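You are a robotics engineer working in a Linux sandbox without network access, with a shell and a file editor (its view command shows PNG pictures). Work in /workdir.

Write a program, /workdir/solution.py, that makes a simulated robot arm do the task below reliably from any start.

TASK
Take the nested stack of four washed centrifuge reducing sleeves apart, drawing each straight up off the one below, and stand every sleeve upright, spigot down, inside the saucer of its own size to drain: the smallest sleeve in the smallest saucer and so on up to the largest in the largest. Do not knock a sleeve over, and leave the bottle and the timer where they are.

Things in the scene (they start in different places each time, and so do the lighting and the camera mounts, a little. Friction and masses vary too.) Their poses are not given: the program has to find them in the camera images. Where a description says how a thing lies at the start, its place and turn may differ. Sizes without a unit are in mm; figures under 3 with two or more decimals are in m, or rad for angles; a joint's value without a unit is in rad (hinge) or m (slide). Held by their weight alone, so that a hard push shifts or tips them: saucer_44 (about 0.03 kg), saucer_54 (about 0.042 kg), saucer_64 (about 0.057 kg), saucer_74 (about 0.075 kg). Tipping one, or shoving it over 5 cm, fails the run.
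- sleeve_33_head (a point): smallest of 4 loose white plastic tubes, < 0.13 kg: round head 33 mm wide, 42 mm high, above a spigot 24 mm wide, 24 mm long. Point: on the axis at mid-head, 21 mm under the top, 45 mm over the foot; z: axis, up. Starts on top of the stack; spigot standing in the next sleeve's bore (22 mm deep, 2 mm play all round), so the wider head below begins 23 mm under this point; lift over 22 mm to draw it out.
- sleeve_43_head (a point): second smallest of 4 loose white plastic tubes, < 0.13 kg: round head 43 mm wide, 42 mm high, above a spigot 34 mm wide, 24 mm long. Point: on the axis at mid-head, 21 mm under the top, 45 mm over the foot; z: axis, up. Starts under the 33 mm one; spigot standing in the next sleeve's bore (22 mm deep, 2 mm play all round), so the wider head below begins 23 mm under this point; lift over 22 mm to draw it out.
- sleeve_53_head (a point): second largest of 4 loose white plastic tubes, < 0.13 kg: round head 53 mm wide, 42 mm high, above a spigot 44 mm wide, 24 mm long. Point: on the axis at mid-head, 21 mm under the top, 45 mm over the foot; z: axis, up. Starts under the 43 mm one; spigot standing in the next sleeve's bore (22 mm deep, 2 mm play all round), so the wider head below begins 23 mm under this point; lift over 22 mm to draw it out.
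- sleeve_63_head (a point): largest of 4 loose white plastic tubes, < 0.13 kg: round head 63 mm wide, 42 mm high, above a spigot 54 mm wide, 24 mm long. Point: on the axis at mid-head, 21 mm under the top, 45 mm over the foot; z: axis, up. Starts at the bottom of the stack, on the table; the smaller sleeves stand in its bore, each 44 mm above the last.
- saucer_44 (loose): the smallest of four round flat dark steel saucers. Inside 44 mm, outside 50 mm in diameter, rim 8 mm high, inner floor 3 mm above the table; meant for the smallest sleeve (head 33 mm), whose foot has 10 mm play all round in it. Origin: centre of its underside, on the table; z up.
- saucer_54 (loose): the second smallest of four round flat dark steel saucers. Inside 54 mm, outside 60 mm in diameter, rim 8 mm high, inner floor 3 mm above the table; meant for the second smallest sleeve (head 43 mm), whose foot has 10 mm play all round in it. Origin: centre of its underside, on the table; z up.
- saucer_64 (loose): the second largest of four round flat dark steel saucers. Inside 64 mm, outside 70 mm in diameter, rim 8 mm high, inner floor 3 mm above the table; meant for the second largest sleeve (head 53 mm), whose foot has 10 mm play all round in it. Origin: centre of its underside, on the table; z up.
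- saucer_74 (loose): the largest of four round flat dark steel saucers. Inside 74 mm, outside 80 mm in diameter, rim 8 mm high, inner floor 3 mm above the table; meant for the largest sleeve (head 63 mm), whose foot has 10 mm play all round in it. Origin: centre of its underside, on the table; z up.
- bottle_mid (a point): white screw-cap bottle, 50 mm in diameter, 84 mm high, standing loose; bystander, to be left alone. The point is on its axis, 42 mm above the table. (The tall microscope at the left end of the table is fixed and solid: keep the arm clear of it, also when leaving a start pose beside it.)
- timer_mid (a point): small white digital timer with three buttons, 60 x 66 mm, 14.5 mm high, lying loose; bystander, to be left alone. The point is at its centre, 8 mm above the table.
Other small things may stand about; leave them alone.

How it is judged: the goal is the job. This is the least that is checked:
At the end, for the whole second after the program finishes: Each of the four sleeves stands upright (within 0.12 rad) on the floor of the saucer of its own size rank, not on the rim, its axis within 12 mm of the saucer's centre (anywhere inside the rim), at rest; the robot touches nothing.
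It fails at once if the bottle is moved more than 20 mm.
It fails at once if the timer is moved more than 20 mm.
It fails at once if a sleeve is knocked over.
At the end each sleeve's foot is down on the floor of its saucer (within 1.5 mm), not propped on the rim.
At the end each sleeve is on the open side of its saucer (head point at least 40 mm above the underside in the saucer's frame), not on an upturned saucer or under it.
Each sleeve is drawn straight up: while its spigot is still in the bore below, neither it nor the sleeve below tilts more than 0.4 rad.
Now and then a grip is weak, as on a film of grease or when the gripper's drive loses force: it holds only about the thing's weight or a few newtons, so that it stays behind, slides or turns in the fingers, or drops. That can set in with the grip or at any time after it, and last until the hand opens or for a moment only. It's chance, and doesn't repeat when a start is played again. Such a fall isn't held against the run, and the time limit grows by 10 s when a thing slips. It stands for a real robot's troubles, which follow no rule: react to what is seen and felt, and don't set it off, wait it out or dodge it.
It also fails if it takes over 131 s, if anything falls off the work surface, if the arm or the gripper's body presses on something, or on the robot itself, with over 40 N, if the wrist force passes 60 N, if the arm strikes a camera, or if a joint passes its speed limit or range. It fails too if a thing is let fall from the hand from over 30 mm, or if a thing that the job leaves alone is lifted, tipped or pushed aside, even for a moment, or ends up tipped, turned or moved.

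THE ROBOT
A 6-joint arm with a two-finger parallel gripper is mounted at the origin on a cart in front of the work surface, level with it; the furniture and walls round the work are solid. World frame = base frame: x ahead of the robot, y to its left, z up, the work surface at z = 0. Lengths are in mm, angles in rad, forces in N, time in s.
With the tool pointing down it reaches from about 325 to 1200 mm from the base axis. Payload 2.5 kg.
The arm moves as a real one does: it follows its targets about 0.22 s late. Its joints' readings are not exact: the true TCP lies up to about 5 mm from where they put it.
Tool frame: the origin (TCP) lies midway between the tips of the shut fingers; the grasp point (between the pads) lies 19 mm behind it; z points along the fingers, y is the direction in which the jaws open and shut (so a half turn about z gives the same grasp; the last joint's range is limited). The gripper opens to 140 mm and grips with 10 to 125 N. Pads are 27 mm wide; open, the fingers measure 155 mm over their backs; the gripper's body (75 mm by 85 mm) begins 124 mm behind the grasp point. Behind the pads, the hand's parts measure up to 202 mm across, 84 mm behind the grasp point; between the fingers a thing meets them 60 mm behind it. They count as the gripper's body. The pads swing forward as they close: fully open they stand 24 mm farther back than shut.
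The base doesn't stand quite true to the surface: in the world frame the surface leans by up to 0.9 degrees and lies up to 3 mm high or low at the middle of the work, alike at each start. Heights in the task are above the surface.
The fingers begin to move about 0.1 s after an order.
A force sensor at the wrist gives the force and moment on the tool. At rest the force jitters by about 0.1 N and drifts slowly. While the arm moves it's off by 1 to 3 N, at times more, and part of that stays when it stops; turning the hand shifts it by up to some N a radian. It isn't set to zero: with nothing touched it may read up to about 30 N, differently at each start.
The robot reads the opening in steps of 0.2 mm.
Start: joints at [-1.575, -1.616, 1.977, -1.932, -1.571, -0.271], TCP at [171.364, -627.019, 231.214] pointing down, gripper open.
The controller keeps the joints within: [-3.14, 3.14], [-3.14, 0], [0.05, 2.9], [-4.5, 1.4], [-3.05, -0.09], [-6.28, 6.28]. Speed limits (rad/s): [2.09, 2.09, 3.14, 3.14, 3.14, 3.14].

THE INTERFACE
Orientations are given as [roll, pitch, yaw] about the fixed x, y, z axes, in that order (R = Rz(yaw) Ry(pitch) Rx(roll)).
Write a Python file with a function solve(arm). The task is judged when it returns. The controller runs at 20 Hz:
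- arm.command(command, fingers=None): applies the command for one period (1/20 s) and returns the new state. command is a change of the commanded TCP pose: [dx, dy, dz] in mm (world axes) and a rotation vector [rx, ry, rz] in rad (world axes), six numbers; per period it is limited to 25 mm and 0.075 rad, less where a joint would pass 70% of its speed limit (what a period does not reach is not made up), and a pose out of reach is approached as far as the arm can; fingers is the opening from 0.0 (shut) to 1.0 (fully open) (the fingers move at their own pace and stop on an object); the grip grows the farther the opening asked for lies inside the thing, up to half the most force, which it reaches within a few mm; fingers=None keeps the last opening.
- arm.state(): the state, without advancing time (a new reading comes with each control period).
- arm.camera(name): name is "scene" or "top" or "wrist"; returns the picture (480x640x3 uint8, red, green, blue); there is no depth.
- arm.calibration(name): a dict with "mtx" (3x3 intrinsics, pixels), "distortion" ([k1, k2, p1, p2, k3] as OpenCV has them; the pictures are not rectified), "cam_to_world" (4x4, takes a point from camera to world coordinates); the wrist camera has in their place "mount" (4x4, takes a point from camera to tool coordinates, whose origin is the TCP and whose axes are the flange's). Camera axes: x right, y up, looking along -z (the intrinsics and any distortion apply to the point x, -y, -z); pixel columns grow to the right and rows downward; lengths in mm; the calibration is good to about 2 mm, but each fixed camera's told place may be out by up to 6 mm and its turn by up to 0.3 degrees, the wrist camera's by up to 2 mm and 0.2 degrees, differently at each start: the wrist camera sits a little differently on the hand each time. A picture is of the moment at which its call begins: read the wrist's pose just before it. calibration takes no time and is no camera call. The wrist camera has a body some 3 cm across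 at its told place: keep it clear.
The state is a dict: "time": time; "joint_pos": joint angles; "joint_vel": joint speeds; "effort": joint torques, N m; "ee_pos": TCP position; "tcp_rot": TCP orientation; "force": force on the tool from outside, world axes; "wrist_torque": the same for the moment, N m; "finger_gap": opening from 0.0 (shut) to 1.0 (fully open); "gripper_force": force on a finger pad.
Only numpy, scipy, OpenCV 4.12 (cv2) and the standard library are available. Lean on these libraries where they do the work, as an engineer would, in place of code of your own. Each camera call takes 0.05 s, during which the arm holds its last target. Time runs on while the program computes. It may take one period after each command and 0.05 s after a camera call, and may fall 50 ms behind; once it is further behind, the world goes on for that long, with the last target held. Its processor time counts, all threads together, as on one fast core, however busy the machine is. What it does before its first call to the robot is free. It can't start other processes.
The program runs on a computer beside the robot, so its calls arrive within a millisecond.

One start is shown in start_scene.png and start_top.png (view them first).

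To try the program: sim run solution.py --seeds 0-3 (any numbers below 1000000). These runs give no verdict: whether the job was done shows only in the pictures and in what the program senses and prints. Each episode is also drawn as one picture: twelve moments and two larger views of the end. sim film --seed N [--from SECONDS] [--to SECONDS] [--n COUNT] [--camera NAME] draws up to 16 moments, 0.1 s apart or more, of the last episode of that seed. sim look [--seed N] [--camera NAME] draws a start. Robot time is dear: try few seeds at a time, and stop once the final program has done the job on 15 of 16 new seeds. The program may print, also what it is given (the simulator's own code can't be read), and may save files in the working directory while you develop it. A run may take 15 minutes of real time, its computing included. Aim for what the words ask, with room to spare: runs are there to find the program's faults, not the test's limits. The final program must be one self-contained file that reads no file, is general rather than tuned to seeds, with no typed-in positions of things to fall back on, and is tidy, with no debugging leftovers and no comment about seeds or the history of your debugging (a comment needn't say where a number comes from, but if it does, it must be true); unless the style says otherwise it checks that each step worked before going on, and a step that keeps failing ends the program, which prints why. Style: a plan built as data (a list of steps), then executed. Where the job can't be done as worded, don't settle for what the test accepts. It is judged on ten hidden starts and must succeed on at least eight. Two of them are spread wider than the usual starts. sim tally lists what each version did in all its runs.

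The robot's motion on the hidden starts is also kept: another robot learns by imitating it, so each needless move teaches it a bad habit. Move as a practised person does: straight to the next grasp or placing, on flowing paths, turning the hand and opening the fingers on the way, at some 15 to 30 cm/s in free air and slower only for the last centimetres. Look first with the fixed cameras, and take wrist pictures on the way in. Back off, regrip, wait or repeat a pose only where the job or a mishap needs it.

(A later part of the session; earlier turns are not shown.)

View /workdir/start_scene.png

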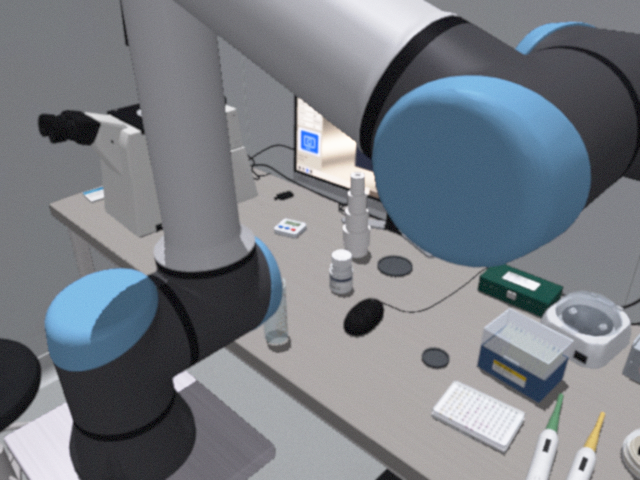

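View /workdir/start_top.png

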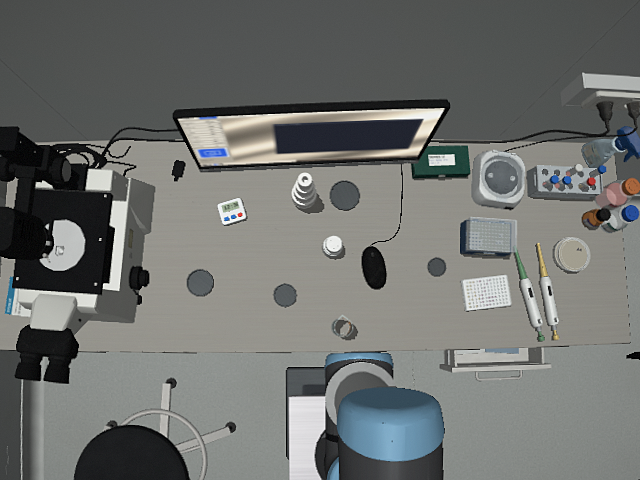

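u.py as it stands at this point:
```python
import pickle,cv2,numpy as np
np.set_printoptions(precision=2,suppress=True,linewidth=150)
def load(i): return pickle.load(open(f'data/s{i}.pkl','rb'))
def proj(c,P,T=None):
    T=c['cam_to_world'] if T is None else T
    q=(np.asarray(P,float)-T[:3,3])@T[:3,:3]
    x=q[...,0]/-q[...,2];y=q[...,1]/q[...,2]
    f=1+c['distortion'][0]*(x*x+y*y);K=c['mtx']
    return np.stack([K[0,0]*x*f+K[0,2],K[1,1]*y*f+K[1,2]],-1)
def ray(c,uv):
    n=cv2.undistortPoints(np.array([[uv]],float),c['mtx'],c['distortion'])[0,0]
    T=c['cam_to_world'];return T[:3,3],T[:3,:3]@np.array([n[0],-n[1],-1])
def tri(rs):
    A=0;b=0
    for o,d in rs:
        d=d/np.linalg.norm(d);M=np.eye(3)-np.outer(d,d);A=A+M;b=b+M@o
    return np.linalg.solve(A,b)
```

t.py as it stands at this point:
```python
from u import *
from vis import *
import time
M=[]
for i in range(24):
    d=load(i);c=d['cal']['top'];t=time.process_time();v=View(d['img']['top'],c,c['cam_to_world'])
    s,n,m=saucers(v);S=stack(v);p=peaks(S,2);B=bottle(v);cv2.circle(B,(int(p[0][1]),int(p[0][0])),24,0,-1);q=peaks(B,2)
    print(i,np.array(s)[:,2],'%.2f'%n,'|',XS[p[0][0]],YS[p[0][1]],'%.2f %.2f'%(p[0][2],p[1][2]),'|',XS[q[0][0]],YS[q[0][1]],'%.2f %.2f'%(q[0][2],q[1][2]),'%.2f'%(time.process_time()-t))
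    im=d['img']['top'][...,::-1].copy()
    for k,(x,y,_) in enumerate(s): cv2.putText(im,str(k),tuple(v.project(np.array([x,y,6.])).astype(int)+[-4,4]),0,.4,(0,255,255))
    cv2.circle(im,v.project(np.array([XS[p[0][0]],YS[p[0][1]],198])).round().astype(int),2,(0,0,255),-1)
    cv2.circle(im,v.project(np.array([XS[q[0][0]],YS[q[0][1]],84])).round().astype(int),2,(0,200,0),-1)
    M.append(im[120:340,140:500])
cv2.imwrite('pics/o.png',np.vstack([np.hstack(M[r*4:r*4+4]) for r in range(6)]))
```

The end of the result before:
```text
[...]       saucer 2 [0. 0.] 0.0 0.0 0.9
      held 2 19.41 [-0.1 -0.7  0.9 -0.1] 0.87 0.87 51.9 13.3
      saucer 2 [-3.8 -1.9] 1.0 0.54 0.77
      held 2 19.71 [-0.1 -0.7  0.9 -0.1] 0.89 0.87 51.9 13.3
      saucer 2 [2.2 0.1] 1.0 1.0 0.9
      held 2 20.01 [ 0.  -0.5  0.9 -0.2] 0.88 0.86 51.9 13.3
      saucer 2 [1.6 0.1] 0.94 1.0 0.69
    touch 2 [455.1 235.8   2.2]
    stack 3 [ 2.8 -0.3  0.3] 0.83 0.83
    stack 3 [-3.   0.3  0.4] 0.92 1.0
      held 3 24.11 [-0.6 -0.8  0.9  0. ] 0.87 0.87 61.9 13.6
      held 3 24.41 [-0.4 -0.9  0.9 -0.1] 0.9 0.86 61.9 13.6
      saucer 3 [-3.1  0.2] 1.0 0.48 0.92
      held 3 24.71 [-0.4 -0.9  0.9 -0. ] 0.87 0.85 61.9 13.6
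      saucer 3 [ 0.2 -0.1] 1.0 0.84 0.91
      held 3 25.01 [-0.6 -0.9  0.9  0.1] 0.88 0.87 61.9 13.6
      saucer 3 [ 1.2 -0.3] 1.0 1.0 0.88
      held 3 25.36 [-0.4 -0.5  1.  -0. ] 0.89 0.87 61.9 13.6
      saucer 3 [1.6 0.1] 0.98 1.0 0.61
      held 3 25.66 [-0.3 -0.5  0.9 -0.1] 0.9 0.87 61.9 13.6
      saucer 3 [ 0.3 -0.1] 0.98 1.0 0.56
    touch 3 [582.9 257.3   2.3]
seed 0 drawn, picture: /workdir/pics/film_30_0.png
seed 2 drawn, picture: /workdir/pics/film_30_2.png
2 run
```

View /workdir/pics/film_30_2.png

```bash
cd /workdir; cat > lg.py <<'E'
from u import *
import sys
d=pickle.load(open(f'data/run{sys.argv[1]}.pkl','rb'));a,b=float(sys.argv[2]),float(sys.argv[3])
for c,f,s in d['log']:
    if a<=s['time']<=b: print('%.2f'%s['time'],c[:3],'%.1f'%(f*140),s['ee_pos'],s['force'],'%.1f %.1f'%(s['finger_gap']*140,s['gripper_force']))
P=[p for p in d['pics'] if a<=p[1]['time']<=b][:12]
I=[cv2.putText(p[2][...,::-1].copy(),'%.2f'%p[1]['time'],(5,25),0,.8,(0,255,255),2) for p in P]
if I:
    while len(I)%3: I.append(I[0]*0)
    cv2.imwrite('pics/o.png',np.vstack([np.hstack(I[i:i+3]) for i in range(0,len(I),3)]))
E
python3 lg.py 2 4.2 5.3;python3 lg.py 2 7.6 9.2; python3 lg.py 2 22 26 >/dev/null
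```

View /workdir/pics/o.png

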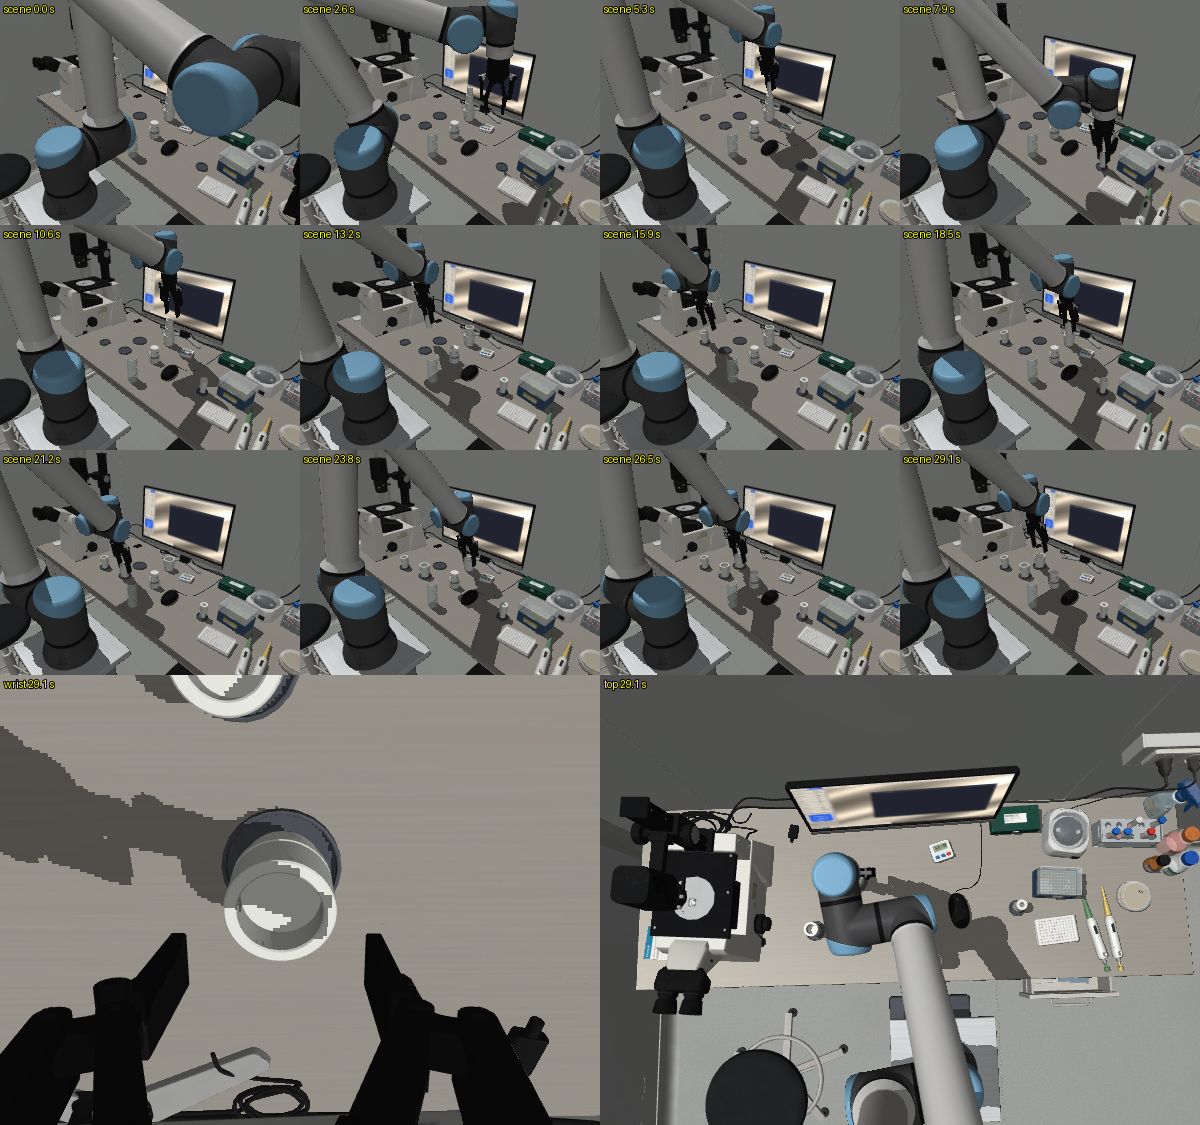

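```text
4.21 [ 0.   0.  -5.5] 55.0 [682.11 119.6  204.19] [ -0.9   -2.65 -12.41] 55.0 0.0
4.26 [ 0.   0.  -4.7] 55.0 [682.34 120.12 196.48] [  0.17  -3.3  -12.56] 55.0 0.0
4.31 [ 0.    0.   -2.95] 55.0 [682.48 120.46 189.46] [ -0.57  -3.32 -12.71] 55.0 0.0
4.36 [ 0.    0.   -1.11] 55.0 [682.55 120.67 183.25] [ -1.41  -3.51 -13.12] 55.0 0.0
4.41 [ 0.    0.   -0.19] 55.0 [682.59 120.81 178.04] [ -1.45  -3.38 -13.06] 55.0 0.0
4.46 [0. 0. 0.] 55.0 [682.5  120.91 173.84] [ -1.21  -2.97 -12.79] 55.0 0.0
4.51 [0. 0. 0.] 55.0 [682.47 120.97 170.85] [ -1.48  -2.98 -12.45] 55.0 0.0
4.56 [0. 0. 0.] 55.0 [682.48 121.01 168.82] [ -0.66  -3.24 -12.71] 55.0 0.0
4.61 [0. 0. 0.] 31.5 [682.5  121.04 167.48] [ -0.76  -3.74 -12.26] 55.0 0.0
4.66 [0. 0. 0.] 31.5 [682.52 121.05 166.61] [ -0.78  -3.29 -12.16] 55.0 0.0
4.71 [0. 0. 0.] 31.5 [682.55 121.06 166.04] [ -0.85  -3.55 -12.19] 45.1 0.0
4.76 [0. 0. 0.] 31.5 [682.57 121.06 165.68] [ -0.52  -3.58 -12.27] 33.3 0.0
4.81 [0. 0. 0.] 31.5 [682.79 121.05 165.7 ] [-1.26 -2.96 -8.78] 32.0 11.8
4.86 [-0.    0.    0.94] 31.5 [682.89 121.05 165.68] [-1.13 -3.35 -7.68] 32.0 12.0
4.91 [0.   0.   2.58] 31.5 [682.93 121.04 165.71] [-1.4  -3.26 -8.44] 32.0 12.0
4.96 [0.   0.   4.36] 31.5 [682.75 121.06 165.84] [ -0.92  -3.36 -13.34] 31.9 11.8
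5.01 [-0.   -0.    5.47] 31.5 [682.52 121.08 166.5 ] [ -0.76  -3.61 -13.79] 31.9 11.8
5.06 [-0.  -0.   5.5] 31.5 [682.42 121.09 168.25] [ -1.01  -3.29 -13.64] 31.9 11.8
5.11 [-0.   -0.    5.55] 31.5 [682.42 121.08 171.06] [ -0.62  -3.99 -13.97] 31.9 11.8
5.16 [-0.01 -0.02  6.78] 31.5 [682.47 121.08 174.74] [ -1.28  -3.54 -13.09] 31.9 11.8
5.26 [-0.24 -0.44 11.87] 31.5 [682.64 121.06 183.77] [ -0.3   -3.13 -12.09] 31.9 11.8
7.61 [ 0.    0.   -1.05] 31.5 [ 485.06 -244.8    58.11] [ -0.27  -3.55 -12.03] 31.9 11.8
7.71 [ 0.7   0.52 -0.15] 31.5 [ 484.88 -244.66   49.72] [ -1.05  -3.42 -13.61] 31.9 11.8
7.76 [ 0.   0.  -0.6] 31.5 [ 484.91 -244.51   47.06] [ -1.43  -3.38 -13.35] 31.9 11.8
7.81 [ 0.   0.  -0.6] 31.5 [ 485.03 -244.43   45.2 ] [ -1.16  -3.48 -12.85] 31.9 11.8
7.86 [ 0.   0.  -0.6] 31.5 [ 485.19 -244.37   43.86] [ -1.28  -3.57 -12.56] 31.9 11.8
7.91 [ 0.   0.  -0.6] 31.5 [ 485.31 -244.3    42.74] [ -1.08  -3.38 -12.64] 31.9 11.8
7.96 [ 0.   0.  -0.6] 31.5 [ 485.39 -244.24   41.82] [ -0.84  -3.43 -12.42] 31.9 11.8
8.01 [ 0.   0.  -0.6] 31.5 [ 485.46 -244.2    41.02] [ -0.75  -3.25 -12.31] 31.9 11.8
8.06 [ 0.   0.  -0.6] 31.5 [ 485.5  -244.18   40.3 ] [ -0.84  -3.3  -12.23] 31.9 11.8
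8.11 [ 0.   0.  -0.6] 31.5 [ 485.53 -244.16   39.62] [ -0.74  -3.15 -11.75] 31.9 11.9
8.16 [ 0.   0.  -0.6] 31.5 [ 485.88 -244.42   39.31] [-2.2  -1.38  1.7 ] 32.0 12.8
8.21 [ 0.27 -0.26  2.97] 31.5 [ 486.29 -244.83   39.18] [-3.23 -0.67  8.65] 32.0 13.3
8.26 [0. 0. 0.] 55.0 [ 486.6  -245.15   39.19] [-2.98 -0.76  8.25] 32.0 13.3
8.31 [0. 0. 0.] 55.0 [ 486.6  -245.17   39.29] [-2.26 -1.6   2.44] 32.0 12.9
8.36 [0. 0. 0.] 55.0 [ 486.11 -244.72   38.95] [ -1.31  -3.08 -12.64] 41.8 0.0
8.41 [ 0.   -0.    0.94] 55.0 [ 485.86 -244.42   38.82] [ -0.63  -3.28 -12.07] 53.4 0.0
8.46 [0.   0.   2.58] 55.0 [ 485.8  -244.35   38.97] [ -0.52  -3.23 -12.57] 55.0 0.0
8.51 [0.   0.   4.36] 55.0 [ 485.8  -244.34   39.44] [ -0.87  -3.55 -12.91] 55.0 0.0
8.56 [0.   0.   6.12] 55.0 [ 485.77 -244.31   40.5 ] [ -0.69  -3.43 -13.16] 55.0 0.0
8.61 [0.   0.   7.88] 55.0 [ 485.74 -244.29   42.48] [ -0.61  -3.6  -13.68] 55.0 0.0
8.66 [0.01 0.02 9.63] 55.0 [ 485.73 -244.28   45.65] [ -0.45  -3.15 -13.58] 55.0 0.0
8.71 [0.13 0.25 9.9 ] 55.0 [ 485.75 -244.3    50.18] [ -0.46  -3.44 -14.11] 55.0 0.0
8.76 [0.58 1.08 8.08] 55.0 [ 485.82 -244.35   56.14] [ -0.45  -3.13 -13.66] 55.0 0.0
8.81 [1.37 2.54 5.82] 55.0 [ 486.01 -244.35   63.18] [ -0.76  -4.12 -12.48] 55.0 0.0
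8.86 [2.41 4.47 4.11] 55.0 [ 486.39 -244.07   70.64] [ -1.4   -4.06 -12.26] 55.0 0.0
8.91 [3.64 6.75 3.02] 55.0 [ 487.11 -243.11   77.84] [ -1.59  -3.91 -11.69] 55.0 0.0
8.96 [4.59 8.52 2.54] 55.0 [ 488.32 -241.09   84.28] [ -1.95  -4.33 -11.98] 55.0 0.0
9.01 [ 5.43 10.08  2.7 ] 65.0 [ 490.2  -237.7    89.78] [ -2.28  -4.09 -11.62] 55.0 0.0
9.06 [ 6.14 11.39  3.03] 65.0 [ 492.86 -232.8    94.44] [ -1.29  -4.88 -11.4 ] 55.0 0.0
9.11 [ 6.23 11.57  3.07] 65.0 [ 496.35 -226.34   98.45] [ -1.72  -4.65 -12.11] 63.7 0.0
9.16 [ 6.23 11.57  3.07] 65.0 [ 500.63 -218.48  102.09] [ -0.92  -4.86 -13.01] 65.0 0.0
```

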